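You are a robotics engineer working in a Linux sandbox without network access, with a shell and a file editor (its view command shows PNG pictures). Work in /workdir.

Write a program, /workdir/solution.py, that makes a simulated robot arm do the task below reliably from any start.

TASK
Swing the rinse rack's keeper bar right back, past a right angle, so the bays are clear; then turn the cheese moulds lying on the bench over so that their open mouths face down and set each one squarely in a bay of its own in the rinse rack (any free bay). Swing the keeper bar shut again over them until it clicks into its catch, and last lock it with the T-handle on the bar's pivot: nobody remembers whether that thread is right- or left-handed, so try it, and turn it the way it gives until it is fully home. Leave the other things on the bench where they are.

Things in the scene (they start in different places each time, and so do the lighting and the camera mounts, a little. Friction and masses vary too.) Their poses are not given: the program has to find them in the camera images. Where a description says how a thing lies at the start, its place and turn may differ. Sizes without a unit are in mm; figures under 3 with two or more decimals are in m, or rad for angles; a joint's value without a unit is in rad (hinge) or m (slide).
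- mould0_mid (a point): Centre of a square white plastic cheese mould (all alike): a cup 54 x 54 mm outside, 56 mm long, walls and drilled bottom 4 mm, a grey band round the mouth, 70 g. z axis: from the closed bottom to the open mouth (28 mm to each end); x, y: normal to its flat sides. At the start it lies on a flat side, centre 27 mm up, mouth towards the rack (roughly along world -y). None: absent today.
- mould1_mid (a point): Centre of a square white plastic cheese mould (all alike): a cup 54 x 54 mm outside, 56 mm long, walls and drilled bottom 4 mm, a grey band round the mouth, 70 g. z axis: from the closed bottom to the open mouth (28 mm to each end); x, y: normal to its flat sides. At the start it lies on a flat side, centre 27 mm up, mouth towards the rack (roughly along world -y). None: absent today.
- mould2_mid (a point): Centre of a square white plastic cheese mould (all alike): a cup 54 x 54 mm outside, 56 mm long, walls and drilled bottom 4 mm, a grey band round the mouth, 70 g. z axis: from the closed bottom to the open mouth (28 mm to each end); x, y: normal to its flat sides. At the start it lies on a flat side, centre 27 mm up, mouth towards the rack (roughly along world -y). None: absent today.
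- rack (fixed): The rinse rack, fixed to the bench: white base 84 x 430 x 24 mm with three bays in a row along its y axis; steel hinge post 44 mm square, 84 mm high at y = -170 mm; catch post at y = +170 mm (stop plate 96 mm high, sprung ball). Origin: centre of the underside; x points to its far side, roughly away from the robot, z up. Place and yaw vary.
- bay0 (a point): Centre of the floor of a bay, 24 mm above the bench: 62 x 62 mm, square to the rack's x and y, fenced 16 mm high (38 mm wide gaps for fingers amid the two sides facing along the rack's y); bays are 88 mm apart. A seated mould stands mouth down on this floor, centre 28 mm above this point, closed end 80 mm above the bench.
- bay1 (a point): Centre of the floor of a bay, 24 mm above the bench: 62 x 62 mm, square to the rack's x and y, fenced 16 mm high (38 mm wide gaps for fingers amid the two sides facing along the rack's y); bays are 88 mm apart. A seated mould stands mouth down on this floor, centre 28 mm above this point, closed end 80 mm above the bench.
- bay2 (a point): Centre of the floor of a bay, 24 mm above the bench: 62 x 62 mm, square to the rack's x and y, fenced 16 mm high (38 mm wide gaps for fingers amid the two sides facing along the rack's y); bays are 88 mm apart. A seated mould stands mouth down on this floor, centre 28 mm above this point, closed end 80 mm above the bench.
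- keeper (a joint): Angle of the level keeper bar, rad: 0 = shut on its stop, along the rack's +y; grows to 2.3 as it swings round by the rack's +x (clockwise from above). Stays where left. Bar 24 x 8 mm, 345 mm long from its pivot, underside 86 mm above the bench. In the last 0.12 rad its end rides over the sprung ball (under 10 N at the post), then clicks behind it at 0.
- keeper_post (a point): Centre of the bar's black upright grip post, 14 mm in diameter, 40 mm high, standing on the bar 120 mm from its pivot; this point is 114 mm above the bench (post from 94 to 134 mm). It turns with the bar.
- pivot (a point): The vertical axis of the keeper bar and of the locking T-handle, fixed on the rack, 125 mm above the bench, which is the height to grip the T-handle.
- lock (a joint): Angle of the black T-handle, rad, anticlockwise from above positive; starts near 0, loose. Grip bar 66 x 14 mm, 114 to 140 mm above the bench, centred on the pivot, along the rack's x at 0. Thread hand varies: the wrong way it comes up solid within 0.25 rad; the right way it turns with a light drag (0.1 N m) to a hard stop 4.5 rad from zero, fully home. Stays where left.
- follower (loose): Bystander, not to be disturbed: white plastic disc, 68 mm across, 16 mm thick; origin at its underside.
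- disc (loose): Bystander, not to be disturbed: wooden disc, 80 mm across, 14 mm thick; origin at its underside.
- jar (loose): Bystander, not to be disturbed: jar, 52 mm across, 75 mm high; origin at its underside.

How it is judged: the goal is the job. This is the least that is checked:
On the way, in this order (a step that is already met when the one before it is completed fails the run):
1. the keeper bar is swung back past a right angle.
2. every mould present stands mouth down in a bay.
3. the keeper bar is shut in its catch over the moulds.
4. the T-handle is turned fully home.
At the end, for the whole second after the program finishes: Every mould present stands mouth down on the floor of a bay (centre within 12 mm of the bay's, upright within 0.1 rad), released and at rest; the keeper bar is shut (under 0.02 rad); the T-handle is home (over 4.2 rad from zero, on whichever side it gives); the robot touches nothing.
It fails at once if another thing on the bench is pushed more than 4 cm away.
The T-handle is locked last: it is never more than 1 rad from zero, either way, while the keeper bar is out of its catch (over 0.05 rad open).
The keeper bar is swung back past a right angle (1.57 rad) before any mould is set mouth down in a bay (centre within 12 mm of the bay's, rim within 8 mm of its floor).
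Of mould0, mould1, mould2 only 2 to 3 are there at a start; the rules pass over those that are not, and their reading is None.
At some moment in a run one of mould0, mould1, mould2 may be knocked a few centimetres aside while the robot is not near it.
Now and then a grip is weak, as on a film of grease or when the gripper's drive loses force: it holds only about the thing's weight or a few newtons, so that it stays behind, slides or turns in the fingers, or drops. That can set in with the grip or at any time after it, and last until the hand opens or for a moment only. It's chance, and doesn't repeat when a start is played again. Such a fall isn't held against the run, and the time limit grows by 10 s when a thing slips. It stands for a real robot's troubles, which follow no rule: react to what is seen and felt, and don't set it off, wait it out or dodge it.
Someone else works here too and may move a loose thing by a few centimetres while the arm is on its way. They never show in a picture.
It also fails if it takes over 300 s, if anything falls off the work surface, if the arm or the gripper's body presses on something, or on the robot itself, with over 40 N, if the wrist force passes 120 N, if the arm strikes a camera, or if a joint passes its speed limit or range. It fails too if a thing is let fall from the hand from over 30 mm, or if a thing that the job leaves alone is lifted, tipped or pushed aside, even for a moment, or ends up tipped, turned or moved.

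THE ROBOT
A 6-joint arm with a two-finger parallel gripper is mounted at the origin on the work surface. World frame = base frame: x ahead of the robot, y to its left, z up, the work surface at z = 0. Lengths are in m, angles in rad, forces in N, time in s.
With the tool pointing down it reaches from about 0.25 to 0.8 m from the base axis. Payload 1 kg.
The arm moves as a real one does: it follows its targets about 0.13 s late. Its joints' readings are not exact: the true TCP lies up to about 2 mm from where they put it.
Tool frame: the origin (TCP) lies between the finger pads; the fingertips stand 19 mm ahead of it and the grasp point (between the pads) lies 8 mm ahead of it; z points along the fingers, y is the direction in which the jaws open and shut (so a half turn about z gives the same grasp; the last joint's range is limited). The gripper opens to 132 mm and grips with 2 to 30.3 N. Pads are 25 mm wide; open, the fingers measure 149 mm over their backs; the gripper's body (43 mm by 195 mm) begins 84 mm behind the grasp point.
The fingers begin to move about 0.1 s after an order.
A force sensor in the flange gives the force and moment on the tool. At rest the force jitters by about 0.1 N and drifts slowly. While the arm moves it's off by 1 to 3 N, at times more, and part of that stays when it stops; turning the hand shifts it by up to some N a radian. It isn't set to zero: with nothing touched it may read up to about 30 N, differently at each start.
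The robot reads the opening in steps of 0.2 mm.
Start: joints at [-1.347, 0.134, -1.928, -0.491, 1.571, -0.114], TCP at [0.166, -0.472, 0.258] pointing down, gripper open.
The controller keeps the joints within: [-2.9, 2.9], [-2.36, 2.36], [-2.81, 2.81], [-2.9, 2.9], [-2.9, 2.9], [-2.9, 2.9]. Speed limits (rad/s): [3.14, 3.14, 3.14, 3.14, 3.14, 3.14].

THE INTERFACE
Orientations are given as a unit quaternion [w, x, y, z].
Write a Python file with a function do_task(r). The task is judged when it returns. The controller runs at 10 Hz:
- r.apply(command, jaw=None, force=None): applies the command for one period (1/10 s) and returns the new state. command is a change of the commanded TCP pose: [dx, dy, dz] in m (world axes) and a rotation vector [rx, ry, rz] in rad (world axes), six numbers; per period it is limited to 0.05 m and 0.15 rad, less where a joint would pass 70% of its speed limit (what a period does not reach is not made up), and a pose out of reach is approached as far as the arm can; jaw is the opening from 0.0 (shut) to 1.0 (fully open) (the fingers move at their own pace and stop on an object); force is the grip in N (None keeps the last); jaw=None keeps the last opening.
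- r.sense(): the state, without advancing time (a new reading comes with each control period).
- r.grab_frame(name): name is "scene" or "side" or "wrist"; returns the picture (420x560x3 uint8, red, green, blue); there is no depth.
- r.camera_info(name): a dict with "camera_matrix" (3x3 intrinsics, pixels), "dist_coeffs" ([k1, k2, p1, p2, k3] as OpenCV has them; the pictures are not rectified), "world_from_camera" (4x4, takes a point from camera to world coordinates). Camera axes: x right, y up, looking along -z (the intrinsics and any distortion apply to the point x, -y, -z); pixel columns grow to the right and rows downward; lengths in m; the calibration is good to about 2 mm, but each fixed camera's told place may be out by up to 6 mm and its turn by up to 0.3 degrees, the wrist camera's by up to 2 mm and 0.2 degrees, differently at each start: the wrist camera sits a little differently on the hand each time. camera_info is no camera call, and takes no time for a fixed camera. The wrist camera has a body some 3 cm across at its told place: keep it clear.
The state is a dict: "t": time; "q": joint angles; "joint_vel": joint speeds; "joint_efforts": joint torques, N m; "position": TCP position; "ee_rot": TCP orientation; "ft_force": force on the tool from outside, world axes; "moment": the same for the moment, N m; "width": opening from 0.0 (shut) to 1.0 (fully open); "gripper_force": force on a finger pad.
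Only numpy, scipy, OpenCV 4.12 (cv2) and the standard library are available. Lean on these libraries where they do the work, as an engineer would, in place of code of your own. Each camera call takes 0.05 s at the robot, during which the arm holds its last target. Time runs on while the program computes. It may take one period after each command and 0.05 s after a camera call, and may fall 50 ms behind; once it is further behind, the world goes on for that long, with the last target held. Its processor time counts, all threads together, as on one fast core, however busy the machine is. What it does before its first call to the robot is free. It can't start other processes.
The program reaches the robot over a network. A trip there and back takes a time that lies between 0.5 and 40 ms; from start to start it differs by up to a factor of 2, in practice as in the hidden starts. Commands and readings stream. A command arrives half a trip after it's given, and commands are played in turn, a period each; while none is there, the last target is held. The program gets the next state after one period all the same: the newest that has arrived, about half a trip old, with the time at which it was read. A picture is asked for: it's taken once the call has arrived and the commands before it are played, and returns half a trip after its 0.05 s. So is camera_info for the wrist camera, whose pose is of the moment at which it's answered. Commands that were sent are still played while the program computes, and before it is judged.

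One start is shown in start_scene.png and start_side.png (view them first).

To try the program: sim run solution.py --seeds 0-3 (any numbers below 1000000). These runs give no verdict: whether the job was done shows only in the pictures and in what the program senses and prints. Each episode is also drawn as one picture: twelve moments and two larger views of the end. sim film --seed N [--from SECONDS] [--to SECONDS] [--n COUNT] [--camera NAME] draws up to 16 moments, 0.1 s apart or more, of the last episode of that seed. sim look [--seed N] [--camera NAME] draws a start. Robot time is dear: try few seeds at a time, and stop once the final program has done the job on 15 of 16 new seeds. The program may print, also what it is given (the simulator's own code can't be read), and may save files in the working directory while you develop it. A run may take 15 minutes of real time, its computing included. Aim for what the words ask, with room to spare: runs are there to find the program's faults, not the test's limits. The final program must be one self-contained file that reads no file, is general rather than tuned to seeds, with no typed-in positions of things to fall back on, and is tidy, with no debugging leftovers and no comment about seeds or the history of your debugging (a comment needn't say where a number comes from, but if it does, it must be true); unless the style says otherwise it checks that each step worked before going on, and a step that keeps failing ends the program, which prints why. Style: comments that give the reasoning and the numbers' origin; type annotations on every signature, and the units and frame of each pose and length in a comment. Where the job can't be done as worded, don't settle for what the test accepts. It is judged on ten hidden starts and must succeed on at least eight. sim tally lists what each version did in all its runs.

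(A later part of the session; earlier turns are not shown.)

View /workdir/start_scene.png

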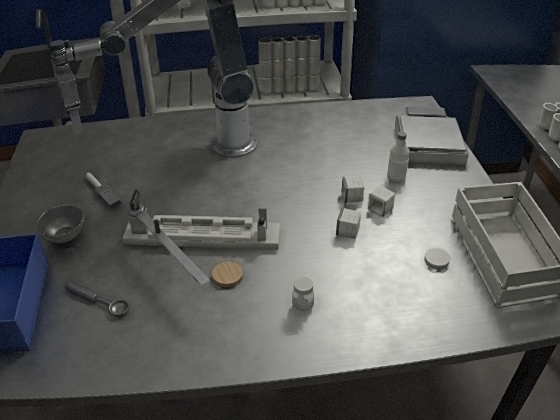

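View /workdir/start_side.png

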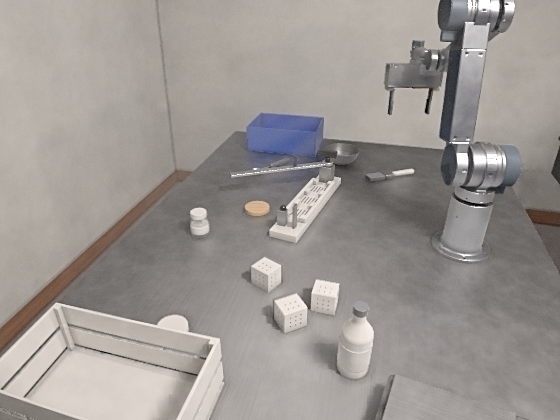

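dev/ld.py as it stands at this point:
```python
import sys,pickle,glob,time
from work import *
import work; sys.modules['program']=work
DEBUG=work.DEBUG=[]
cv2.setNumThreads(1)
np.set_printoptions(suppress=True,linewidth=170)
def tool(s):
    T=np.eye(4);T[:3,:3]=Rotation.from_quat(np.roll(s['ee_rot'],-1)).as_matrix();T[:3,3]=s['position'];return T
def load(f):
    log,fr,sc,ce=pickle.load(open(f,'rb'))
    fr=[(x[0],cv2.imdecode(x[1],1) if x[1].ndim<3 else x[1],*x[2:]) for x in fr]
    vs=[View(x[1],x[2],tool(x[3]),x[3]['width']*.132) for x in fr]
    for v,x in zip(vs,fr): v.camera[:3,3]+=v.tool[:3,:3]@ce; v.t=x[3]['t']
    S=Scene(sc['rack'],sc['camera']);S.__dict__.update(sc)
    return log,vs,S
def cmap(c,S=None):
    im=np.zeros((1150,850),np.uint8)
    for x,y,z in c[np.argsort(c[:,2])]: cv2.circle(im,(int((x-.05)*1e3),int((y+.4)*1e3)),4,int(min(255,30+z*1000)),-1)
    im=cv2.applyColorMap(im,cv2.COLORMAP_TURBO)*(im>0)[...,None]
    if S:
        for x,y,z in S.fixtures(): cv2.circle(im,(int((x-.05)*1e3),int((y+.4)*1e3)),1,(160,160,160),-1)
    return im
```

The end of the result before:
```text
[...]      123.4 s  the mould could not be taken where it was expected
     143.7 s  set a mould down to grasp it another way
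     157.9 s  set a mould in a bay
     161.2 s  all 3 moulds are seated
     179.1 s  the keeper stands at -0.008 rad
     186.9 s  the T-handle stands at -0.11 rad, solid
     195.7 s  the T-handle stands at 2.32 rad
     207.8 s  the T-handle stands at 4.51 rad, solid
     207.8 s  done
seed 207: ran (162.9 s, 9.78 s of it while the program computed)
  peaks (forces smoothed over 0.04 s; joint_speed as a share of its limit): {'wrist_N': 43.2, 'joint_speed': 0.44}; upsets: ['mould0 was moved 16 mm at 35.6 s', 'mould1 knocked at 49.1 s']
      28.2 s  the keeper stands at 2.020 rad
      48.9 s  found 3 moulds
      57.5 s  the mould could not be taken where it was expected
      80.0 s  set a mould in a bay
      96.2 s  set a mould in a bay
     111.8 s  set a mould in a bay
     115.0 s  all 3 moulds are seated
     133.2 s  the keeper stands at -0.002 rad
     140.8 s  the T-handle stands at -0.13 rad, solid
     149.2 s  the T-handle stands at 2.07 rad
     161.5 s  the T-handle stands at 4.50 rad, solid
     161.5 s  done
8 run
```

```bash
cd /workdir; sim run solution.py --seeds 208-215 | tee dev/f2.txt | grep -v 'printed\|drawn'; python3 - <<'E'
import cv2,glob,numpy as np
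for name,rg in (('a',range(200,208)),('b',range(208,216))):
    ims=[]
    for s in rg:
        im=cv2.imread(sorted(glob.glob(f'pics/film_*_{s}.png'))[-1]);h=im.shape[0]
        t=im[h-450:,600:].copy();cv2.putText(t,str(s),(5,50),0,1,(0,0,255),2);ims.append(t)
    cv2.imwrite(f'dev/{name}.png',np.vstack([np.hstack(ims[:3]),np.hstack(ims[3:6]),np.hstack(ims[6:]+[t*0])]))
E
```

View /workdir/dev/a.png

View /workdir/dev/b.png

```text
seed 208: ran (164.64 s, 8.81 s of it while the program computed)
  peaks (forces smoothed over 0.04 s; joint_speed as a share of its limit): {'wrist_N': 36.41, 'joint_speed': 0.43}; upsets: ['mould0 knocked at 33.4 s']
      28.7 s  the keeper stands at 2.023 rad
      49.5 s  found 3 moulds
      69.3 s  set a mould in a bay
      86.3 s  set a mould in a bay
      99.2 s  set a mould down to grasp it another way
     113.4 s  set a mould in a bay
     116.7 s  all 3 moulds are seated
     134.6 s  the keeper stands at -0.008 rad
     142.5 s  the T-handle stands at -0.12 rad, solid
     151.0 s  the T-handle stands at 2.23 rad
     163.3 s  the T-handle stands at 4.51 rad, solid
     163.3 s  done
seed 209: ran (154.06 s, 8.29 s of it while the program computed)
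  peaks (forces smoothed over 0.04 s; joint_speed as a share of its limit): {'wrist_N': 34.51, 'joint_speed': 0.43}
      28.1 s  the keeper stands at 2.026 rad
      49.0 s  found 3 moulds
      70.4 s  set a mould in a bay
      86.7 s  set a mould in a bay
     103.0 s  set a mould in a bay
     106.7 s  all 3 moulds are seated
     124.3 s  the keeper stands at -0.005 rad
     132.2 s  the T-handle stands at -0.13 rad, solid
     140.9 s  the T-handle stands at 2.46 rad
     152.7 s  the T-handle stands at 4.51 rad, solid
     152.7 s  done
seed 210: ran (168.9 s, 10.05 s of it while the program computed)
  peaks (forces smoothed over 0.04 s; joint_speed as a share of its limit): {'wrist_N': 33.67, 'joint_speed': 0.42}; upsets: ['mould1 knocked at 45.2 s', 'mould0 was moved 23 mm at 54.3 s']
      27.1 s  the keeper stands at 2.029 rad
      47.8 s  found 3 moulds
      55.2 s  the mould could not be taken where it was expected
      74.5 s  set a mould in a bay
      86.6 s  set a mould down to grasp it another way
     100.6 s  set a mould in a bay
     117.8 s  set a mould in a bay
     121.0 s  all 3 moulds are seated
     138.9 s  the keeper stands at -0.005 rad
     146.7 s  the T-handle stands at -0.12 rad, solid
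     155.1 s  the T-handle stands at 2.06 rad
     167.5 s  the T-handle stands at 4.50 rad, solid
     167.5 s  done
seed 211: ran (170.85 s, 10.78 s of it while the program computed)
  peaks (forces smoothed over 0.04 s; joint_speed as a share of its limit): {'wrist_N': 27.28, 'joint_speed': 0.48}; upsets: ['mould2 knocked at 30.0 s', 'mould0 was moved 22 mm at 55.7 s']
      27.7 s  the keeper stands at 2.026 rad
      48.5 s  found 3 moulds
      58.3 s  the hand met something on its way down
      58.7 s  the mould could not be taken where it was expected
      80.4 s  set a mould in a bay
      93.0 s  set a mould down to grasp it another way
     108.6 s  set a mould in a bay
     125.7 s  set a mould in a bay
     129.0 s  all 3 moulds are seated
     146.8 s  the keeper stands at -0.002 rad
     158.5 s  the T-handle stands at -3.33 rad
     169.5 s  the T-handle stands at -4.49 rad, solid
     169.5 s  done
seed 212: ran (137.75 s, 8.54 s of it while the program computed)
  peaks (forces smoothed over 0.04 s; joint_speed as a share of its limit): {'wrist_N': 34.24, 'joint_speed': 0.45}
      27.9 s  the keeper stands at 2.023 rad
      48.4 s  found 2 moulds
      69.9 s  set a mould in a bay
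      86.1 s  set a mould in a bay
      89.5 s  all 2 moulds are seated
     107.9 s  the keeper stands at -0.011 rad
     115.6 s  the T-handle stands at -0.13 rad, solid
     124.0 s  the T-handle stands at 2.08 rad
     136.4 s  the T-handle stands at 4.50 rad, solid
     136.4 s  done
seed 213: ran (69.58 s, 5.47 s of it while the program computed)
  peaks (forces smoothed over 0.04 s; joint_speed as a share of its limit): {'wrist_N': 22.97, 'joint_speed': 0.45}
      28.1 s  the keeper stands at 2.026 rad
      48.5 s  found 2 moulds
      68.1 s  set a mould in a bay
    stopped: there is no clear way for the arm to its next place
seed 214: ran (174.24 s, 10.68 s of it while the program computed)
  peaks (forces smoothed over 0.04 s; joint_speed as a share of its limit): {'wrist_N': 45.49, 'joint_speed': 0.45}; upsets: ['mould2 knocked at 23.3 s', 'mould0 was moved 24 mm at 54.7 s']
      27.6 s  the keeper stands at 2.029 rad
      48.1 s  found 3 moulds
      56.3 s  the mould could not be taken where it was expected
      78.1 s  set a mould in a bay
      93.9 s  set a mould in a bay
     108.4 s  set a mould down to grasp it another way
     122.7 s  set a mould in a bay
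     126.2 s  all 3 moulds are seated
     144.3 s  the keeper stands at -0.008 rad
     152.1 s  the T-handle stands at -0.13 rad, solid
     160.3 s  the T-handle stands at 1.89 rad
     172.9 s  the T-handle stands at 4.51 rad, solid
     172.9 s  done
seed 215: ran (141.04 s, 10.8 s of it while the program computed)
  peaks (forces smoothed over 0.04 s; joint_speed as a share of its limit): {'wrist_N': 25.16, 'joint_speed': 0.42}; upsets: ['mould1 was moved 25 mm at 55.4 s', 'mould1 knocked at 60.7 s']
      27.6 s  the keeper stands at 2.029 rad
      48.8 s  found 2 moulds
      68.8 s  set a mould in a bay
      72.4 s  the mould could not be taken where it was expected
      95.3 s  set a mould in a bay
      98.6 s  all 2 moulds are seated
     117.1 s  the keeper stands at -0.005 rad
     128.9 s  the T-handle stands at -3.44 rad
     139.7 s  the T-handle stands at -4.51 rad, solid
     139.7 s  done
8 run
```

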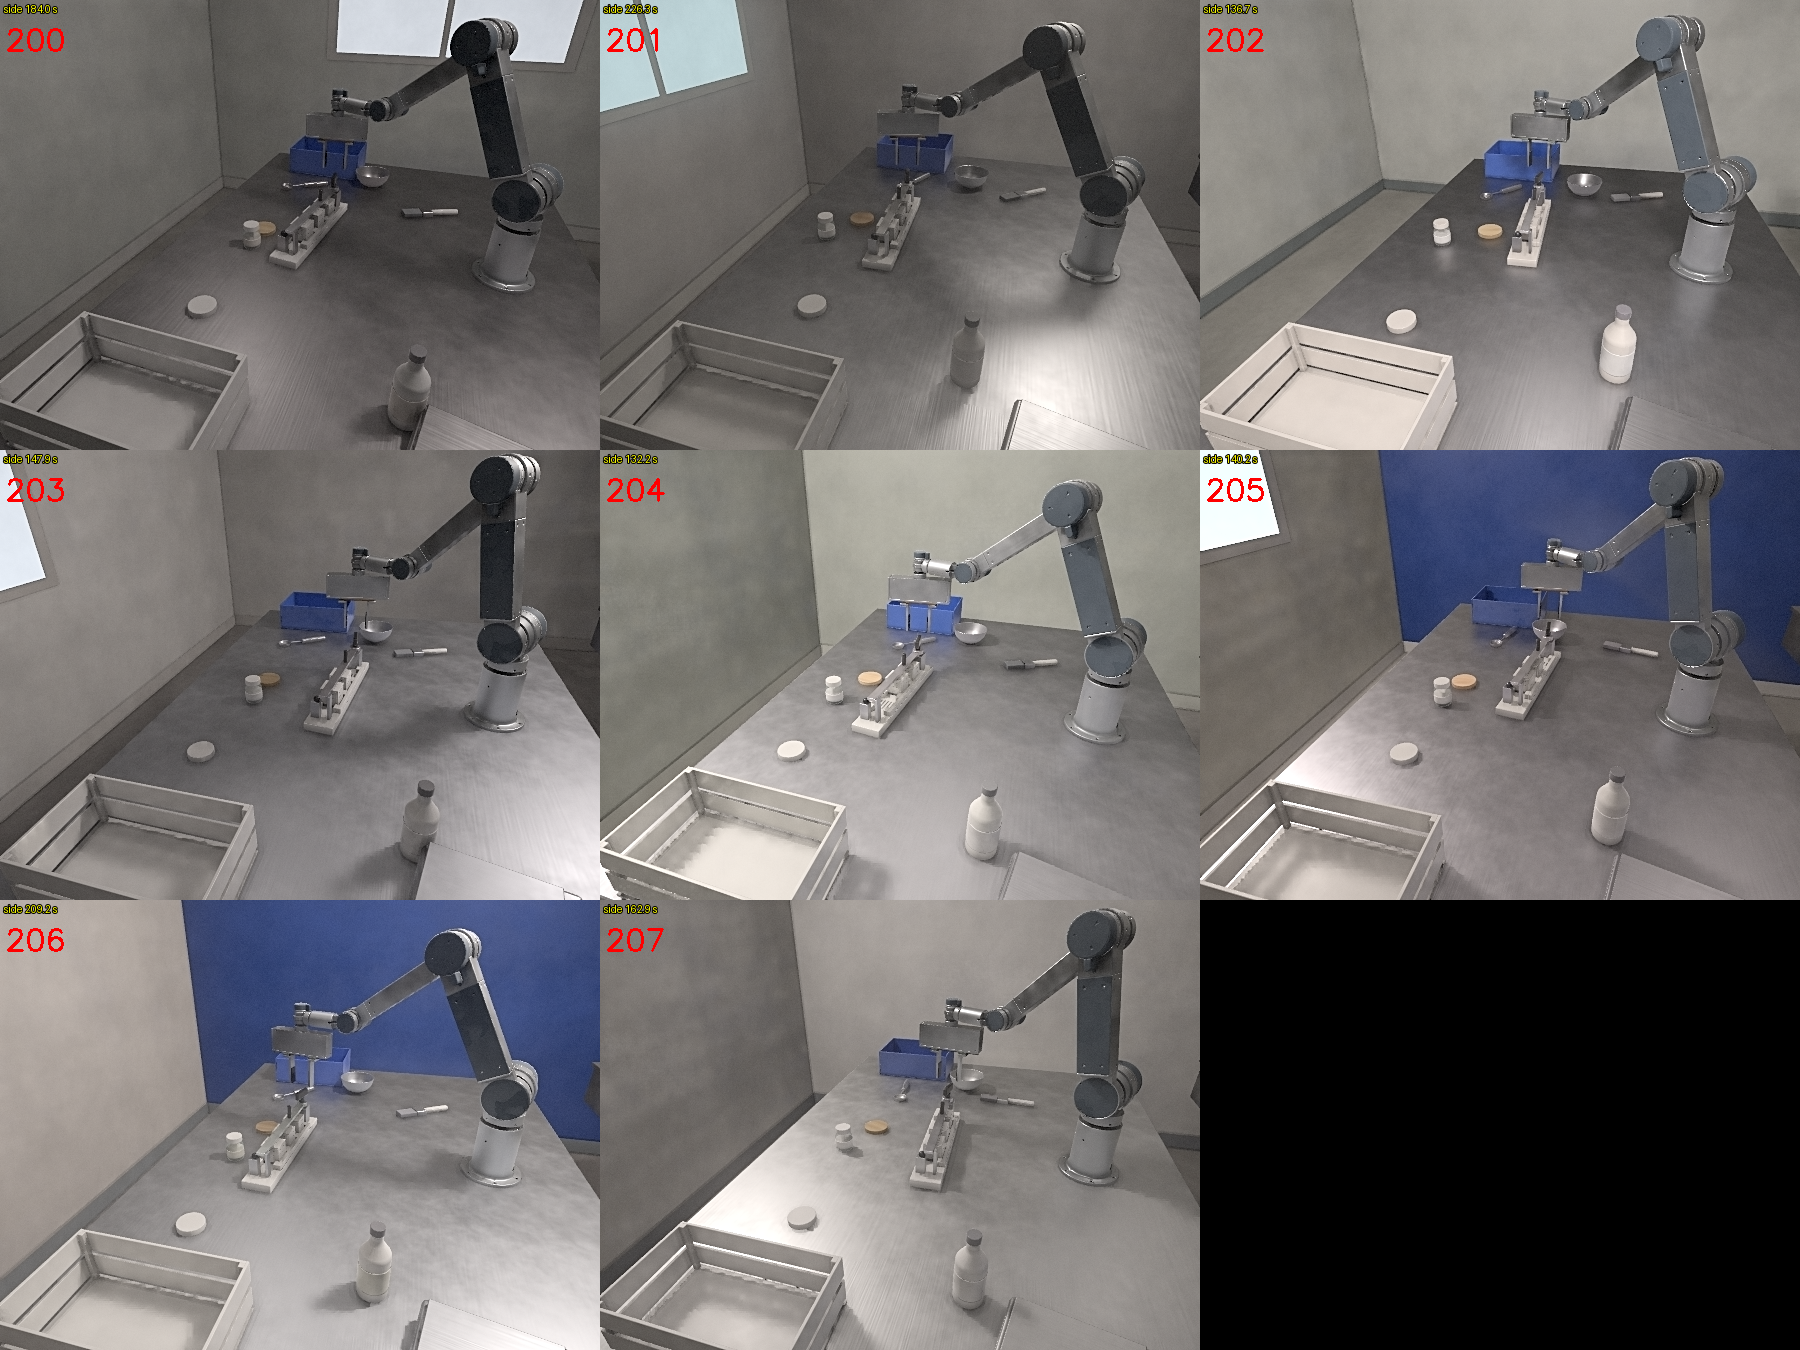

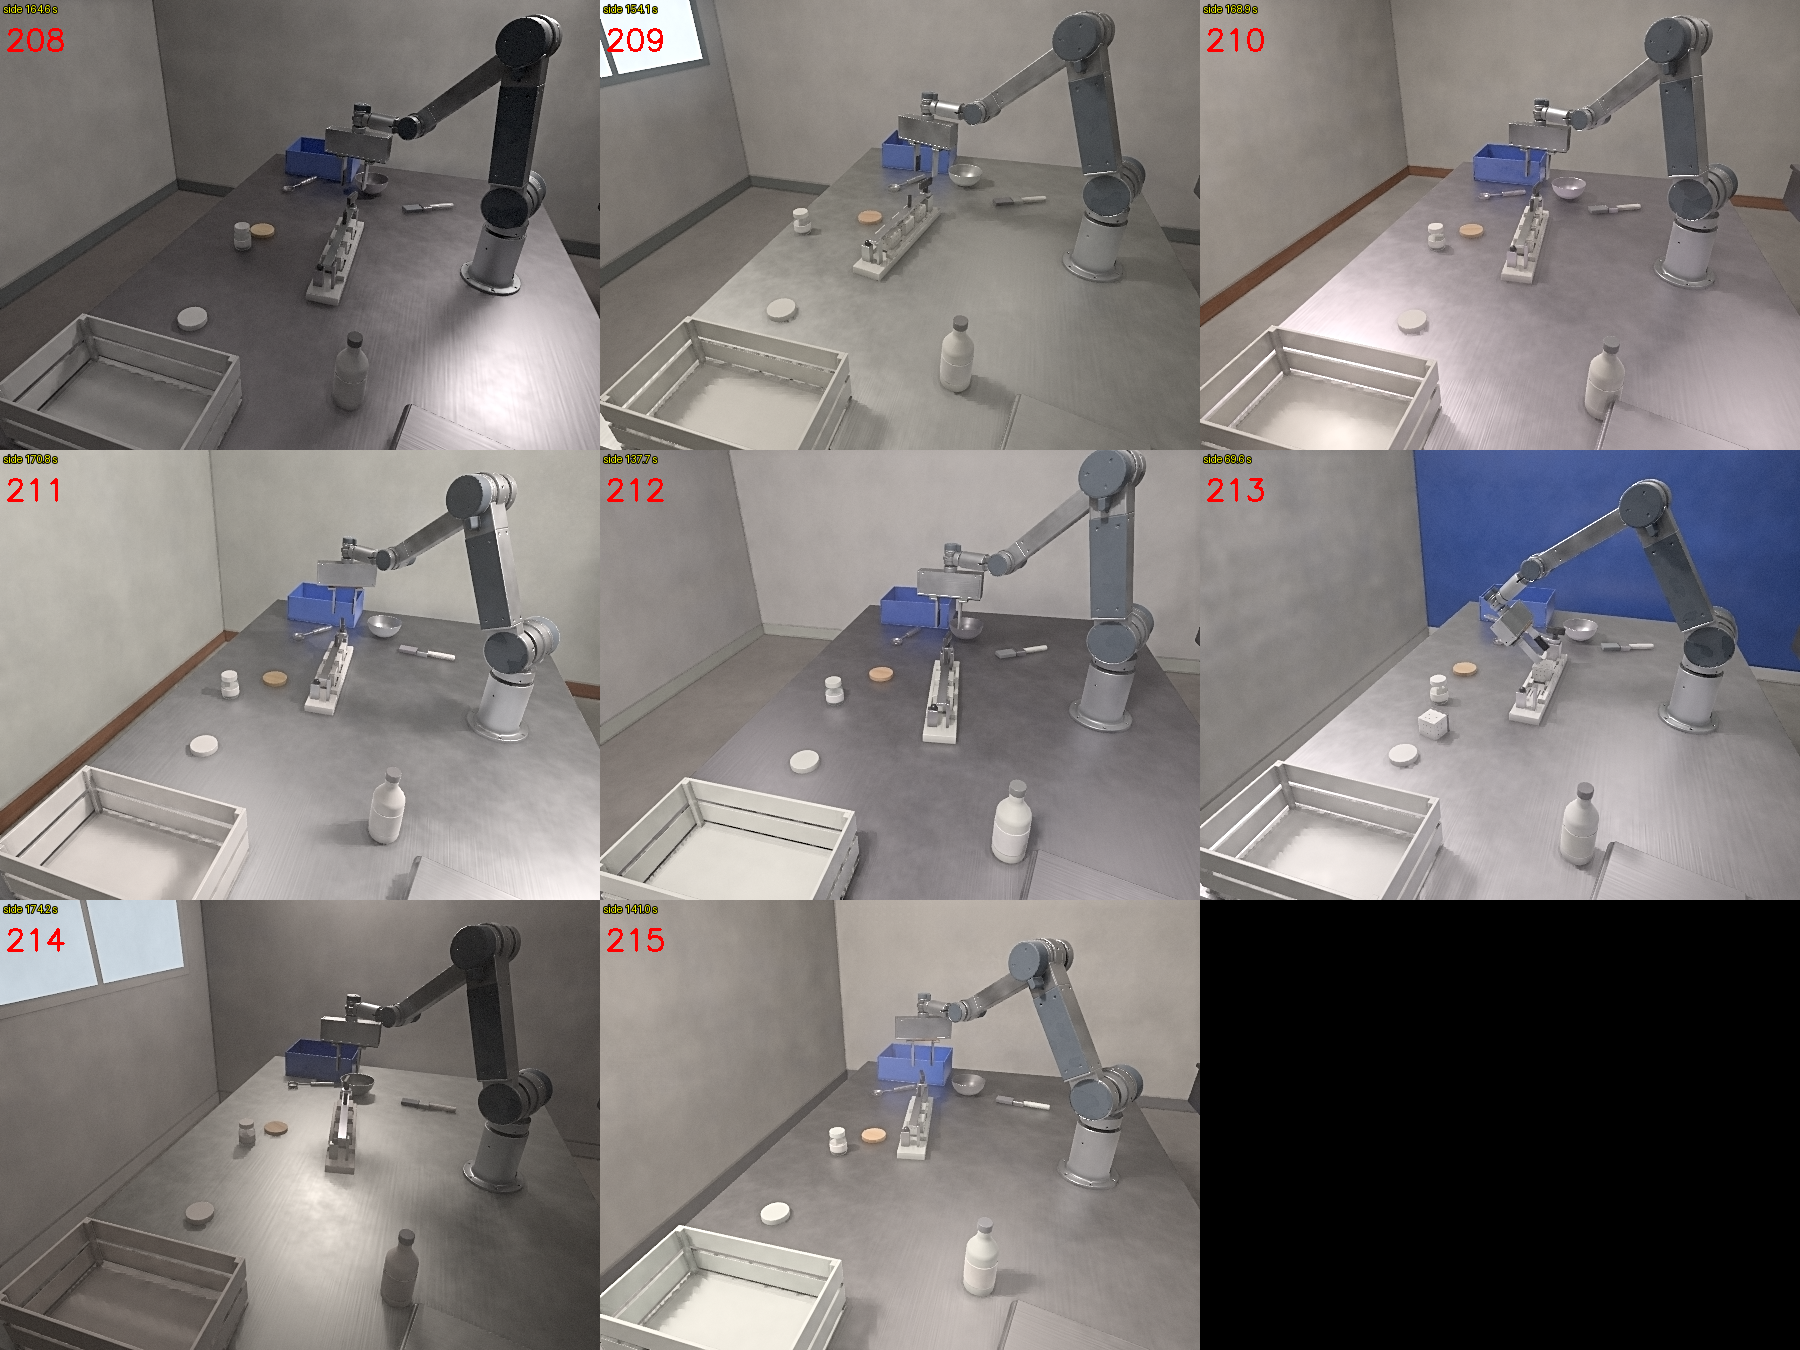

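```bash
cd /workdir; for s in $(seq 200 215); do T=$(cat dev/f1.txt dev/f2.txt | grep "^seed $s: ran" | sed 's/.*ran (\([0-9.]*\) s.*/\1/'); sim film --seed $s --from 0 --to $T --n 2 --camera scene; done > dev/films.txt 2>&1; tail -2 dev/films.txt; python3 - <<'E'
import cv2,re,numpy as np
out=[]
for p in re.findall(r'/workdir/pics/\S+png',open('dev/films.txt').read()):
    im=cv2.imread(p);h,w=im.shape[:2];tw=int(round(h*560/420)) if w>h*2 else w//2
    a,b=[cv2.GaussianBlur(cv2.cvtColor(im[:,k*tw:(k+1)*tw],6),(0,0),.7) for k in (0,1)]
    out.append(cv2.resize(np.dstack([b,b,a]),(560,420))[120:340,130:500])
print(h,w)
cv2.imwrite('dev/a.png',cv2.resize(np.vstack([np.hstack(out[i:i+4]) for i in range(0,16,4)]),None,fx=1.25,fy=1.25))
E
cat > dev/t12.py <<'E'
from ld import *
d=pickle.load(open('dev/data/scene_1650371.pkl','rb'));S=Scene(d['rack'],d['camera']);S.keeper=2.02
j=Job.__new__(Job);j.scene=S;bad=[];n=0
for x in np.arange(.6,.74,.02):
  for y in np.arange(.16,.36,.04):
    for a in (-.6,-.3,0,.3,.6):
        m=pose((x,y,.027),Z*a)@spin(X,np.pi/2);S.moulds=[S.seat(1),m];n+=1
        try:
            _,g=j.choose();T0=raised(S.put_in_bay(np.linalg.inv(S.seat(1)@pose((0,0,0)))@S.seat(1)) if 0 else S.seat(1)@spin(Z,1.5*np.pi)@np.linalg.inv(S.direct_grasp(pose((.45,.3,.027),X*np.pi/2)).held),HOVER)
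            S.moulds.append(m);S.route(T0,withdrawn(m@np.linalg.inv(g.held),HOVER),.074,None)
        except TaskError as e: bad.append((round(np.hypot(x,y),2),a,str(e)[:18]))
print(len(bad),n,sorted(bad)[:12])
E
python3 dev/t12.py | sed 's/np.float64//g'; md5sum solution.py; sim tally | tail -8
```

View /workdir/dev/a.png

```text
picture: /workdir/pics/part_14_214.png
picture: /workdir/pics/part_15_215.png
450 1200
0 200 []
8c6f48f9ad270f8f2cfddb7f711ff781  solution.py
version 9, dev/try2.py: 1 runs, on seeds 6; peak wrist force 25 N, highest fall 2 mm, largest shift of a thing to be left alone 0 mm
version 10, dev/try.py: 4 runs, on seeds 10-13; peak wrist force 41 N, highest fall 0 mm, largest shift of a thing to be left alone 0 mm
version 11, dev/try.py: 6 runs, on seeds 14-19; peak wrist force 34 N, highest fall 0 mm, largest shift of a thing to be left alone 0 mm
version 12, dev/try2.py: 1 runs, on seeds 11; peak wrist force 76 N, highest fall 45 mm, largest shift of a thing to be left alone 0 mm
version 13, solution.py: 4 runs, on seeds 100-103; peak wrist force 35 N, highest fall 0 mm, largest shift of a thing to be left alone 0 mm
version 14, dev/try.py: 1 runs, on seeds 101; peak wrist force 1 N, highest fall 0 mm, largest shift of a thing to be left alone 0 mm
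version 15, dev/try.py: 1 runs, on seeds 101; peak wrist force 40 N, highest fall 0 mm, largest shift of a thing to be left alone 0 mm
version 16, solution.py as it stands: 16 runs, on seeds 200-215; peak wrist force 46 N, highest fall 0 mm, largest shift of a thing to be left alone 0 mm
```

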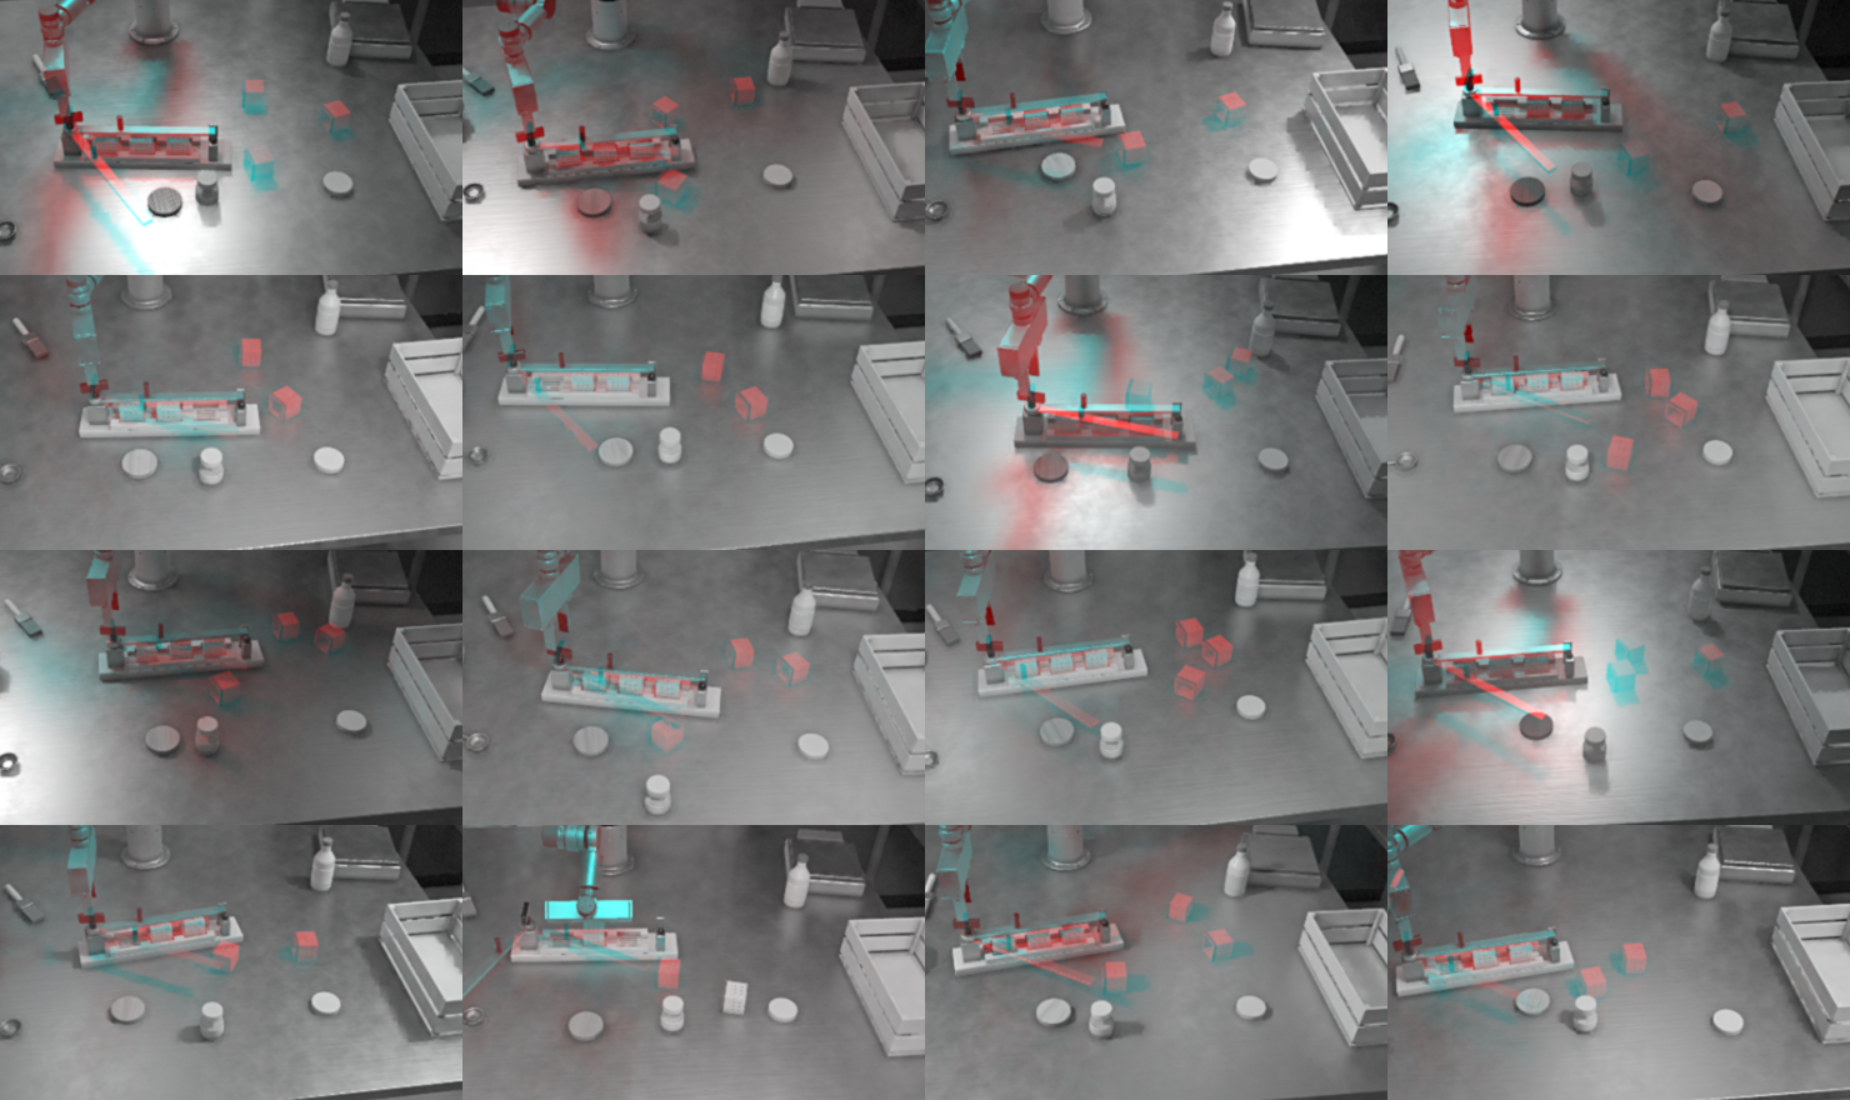

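```bash
cd /workdir && md5sum solution.py && python3 -c "import ast;ast.parse(open('solution.py').read());print('parses')" && grep -n -i -E "seed|debug|open\(|imwrite|np\.save" solution.py; sim tally | tail -40
```

```text
8c6f48f9ad270f8f2cfddb7f711ff781  solution.py
parses
versions 1-4: 11 runs
version 5, dev/try.py: 2 runs, on seeds 6-7; peak wrist force 33 N, highest fall 0 mm, largest shift of a thing to be left alone 0 mm
version 6, dev/try.py: 4 runs, on seeds 0-3; peak wrist force 44 N, highest fall 0 mm, largest shift of a thing to be left alone 0 mm
version 7, dev/try.py: 4 runs, on seeds 0-1,4-5; peak wrist force 74 N, highest fall 1 mm, largest shift of a thing to be left alone 0 mm
version 8, dev/try2.py: 1 runs, on seeds 0; peak wrist force 23 N, highest fall 14 mm, largest shift of a thing to be left alone 0 mm
version 9, dev/try2.py: 1 runs, on seeds 6; peak wrist force 25 N, highest fall 2 mm, largest shift of a thing to be left alone 0 mm
version 10, dev/try.py: 4 runs, on seeds 10-13; peak wrist force 41 N, highest fall 0 mm, largest shift of a thing to be left alone 0 mm
version 11, dev/try.py: 6 runs, on seeds 14-19; peak wrist force 34 N, highest fall 0 mm, largest shift of a thing to be left alone 0 mm
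version 12, dev/try2.py: 1 runs, on seeds 11; peak wrist force 76 N, highest fall 45 mm, largest shift of a thing to be left alone 0 mm
version 13, solution.py: 4 runs, on seeds 100-103; peak wrist force 35 N, highest fall 0 mm, largest shift of a thing to be left alone 0 mm
version 14, dev/try.py: 1 runs, on seeds 101; peak wrist force 1 N, highest fall 0 mm, largest shift of a thing to be left alone 0 mm
version 15, dev/try.py: 1 runs, on seeds 101; peak wrist force 40 N, highest fall 0 mm, largest shift of a thing to be left alone 0 mm
version 16, solution.py as it stands: 16 runs, on seeds 200-215; peak wrist force 46 N, highest fall 0 mm, largest shift of a thing to be left alone 0 mm
```

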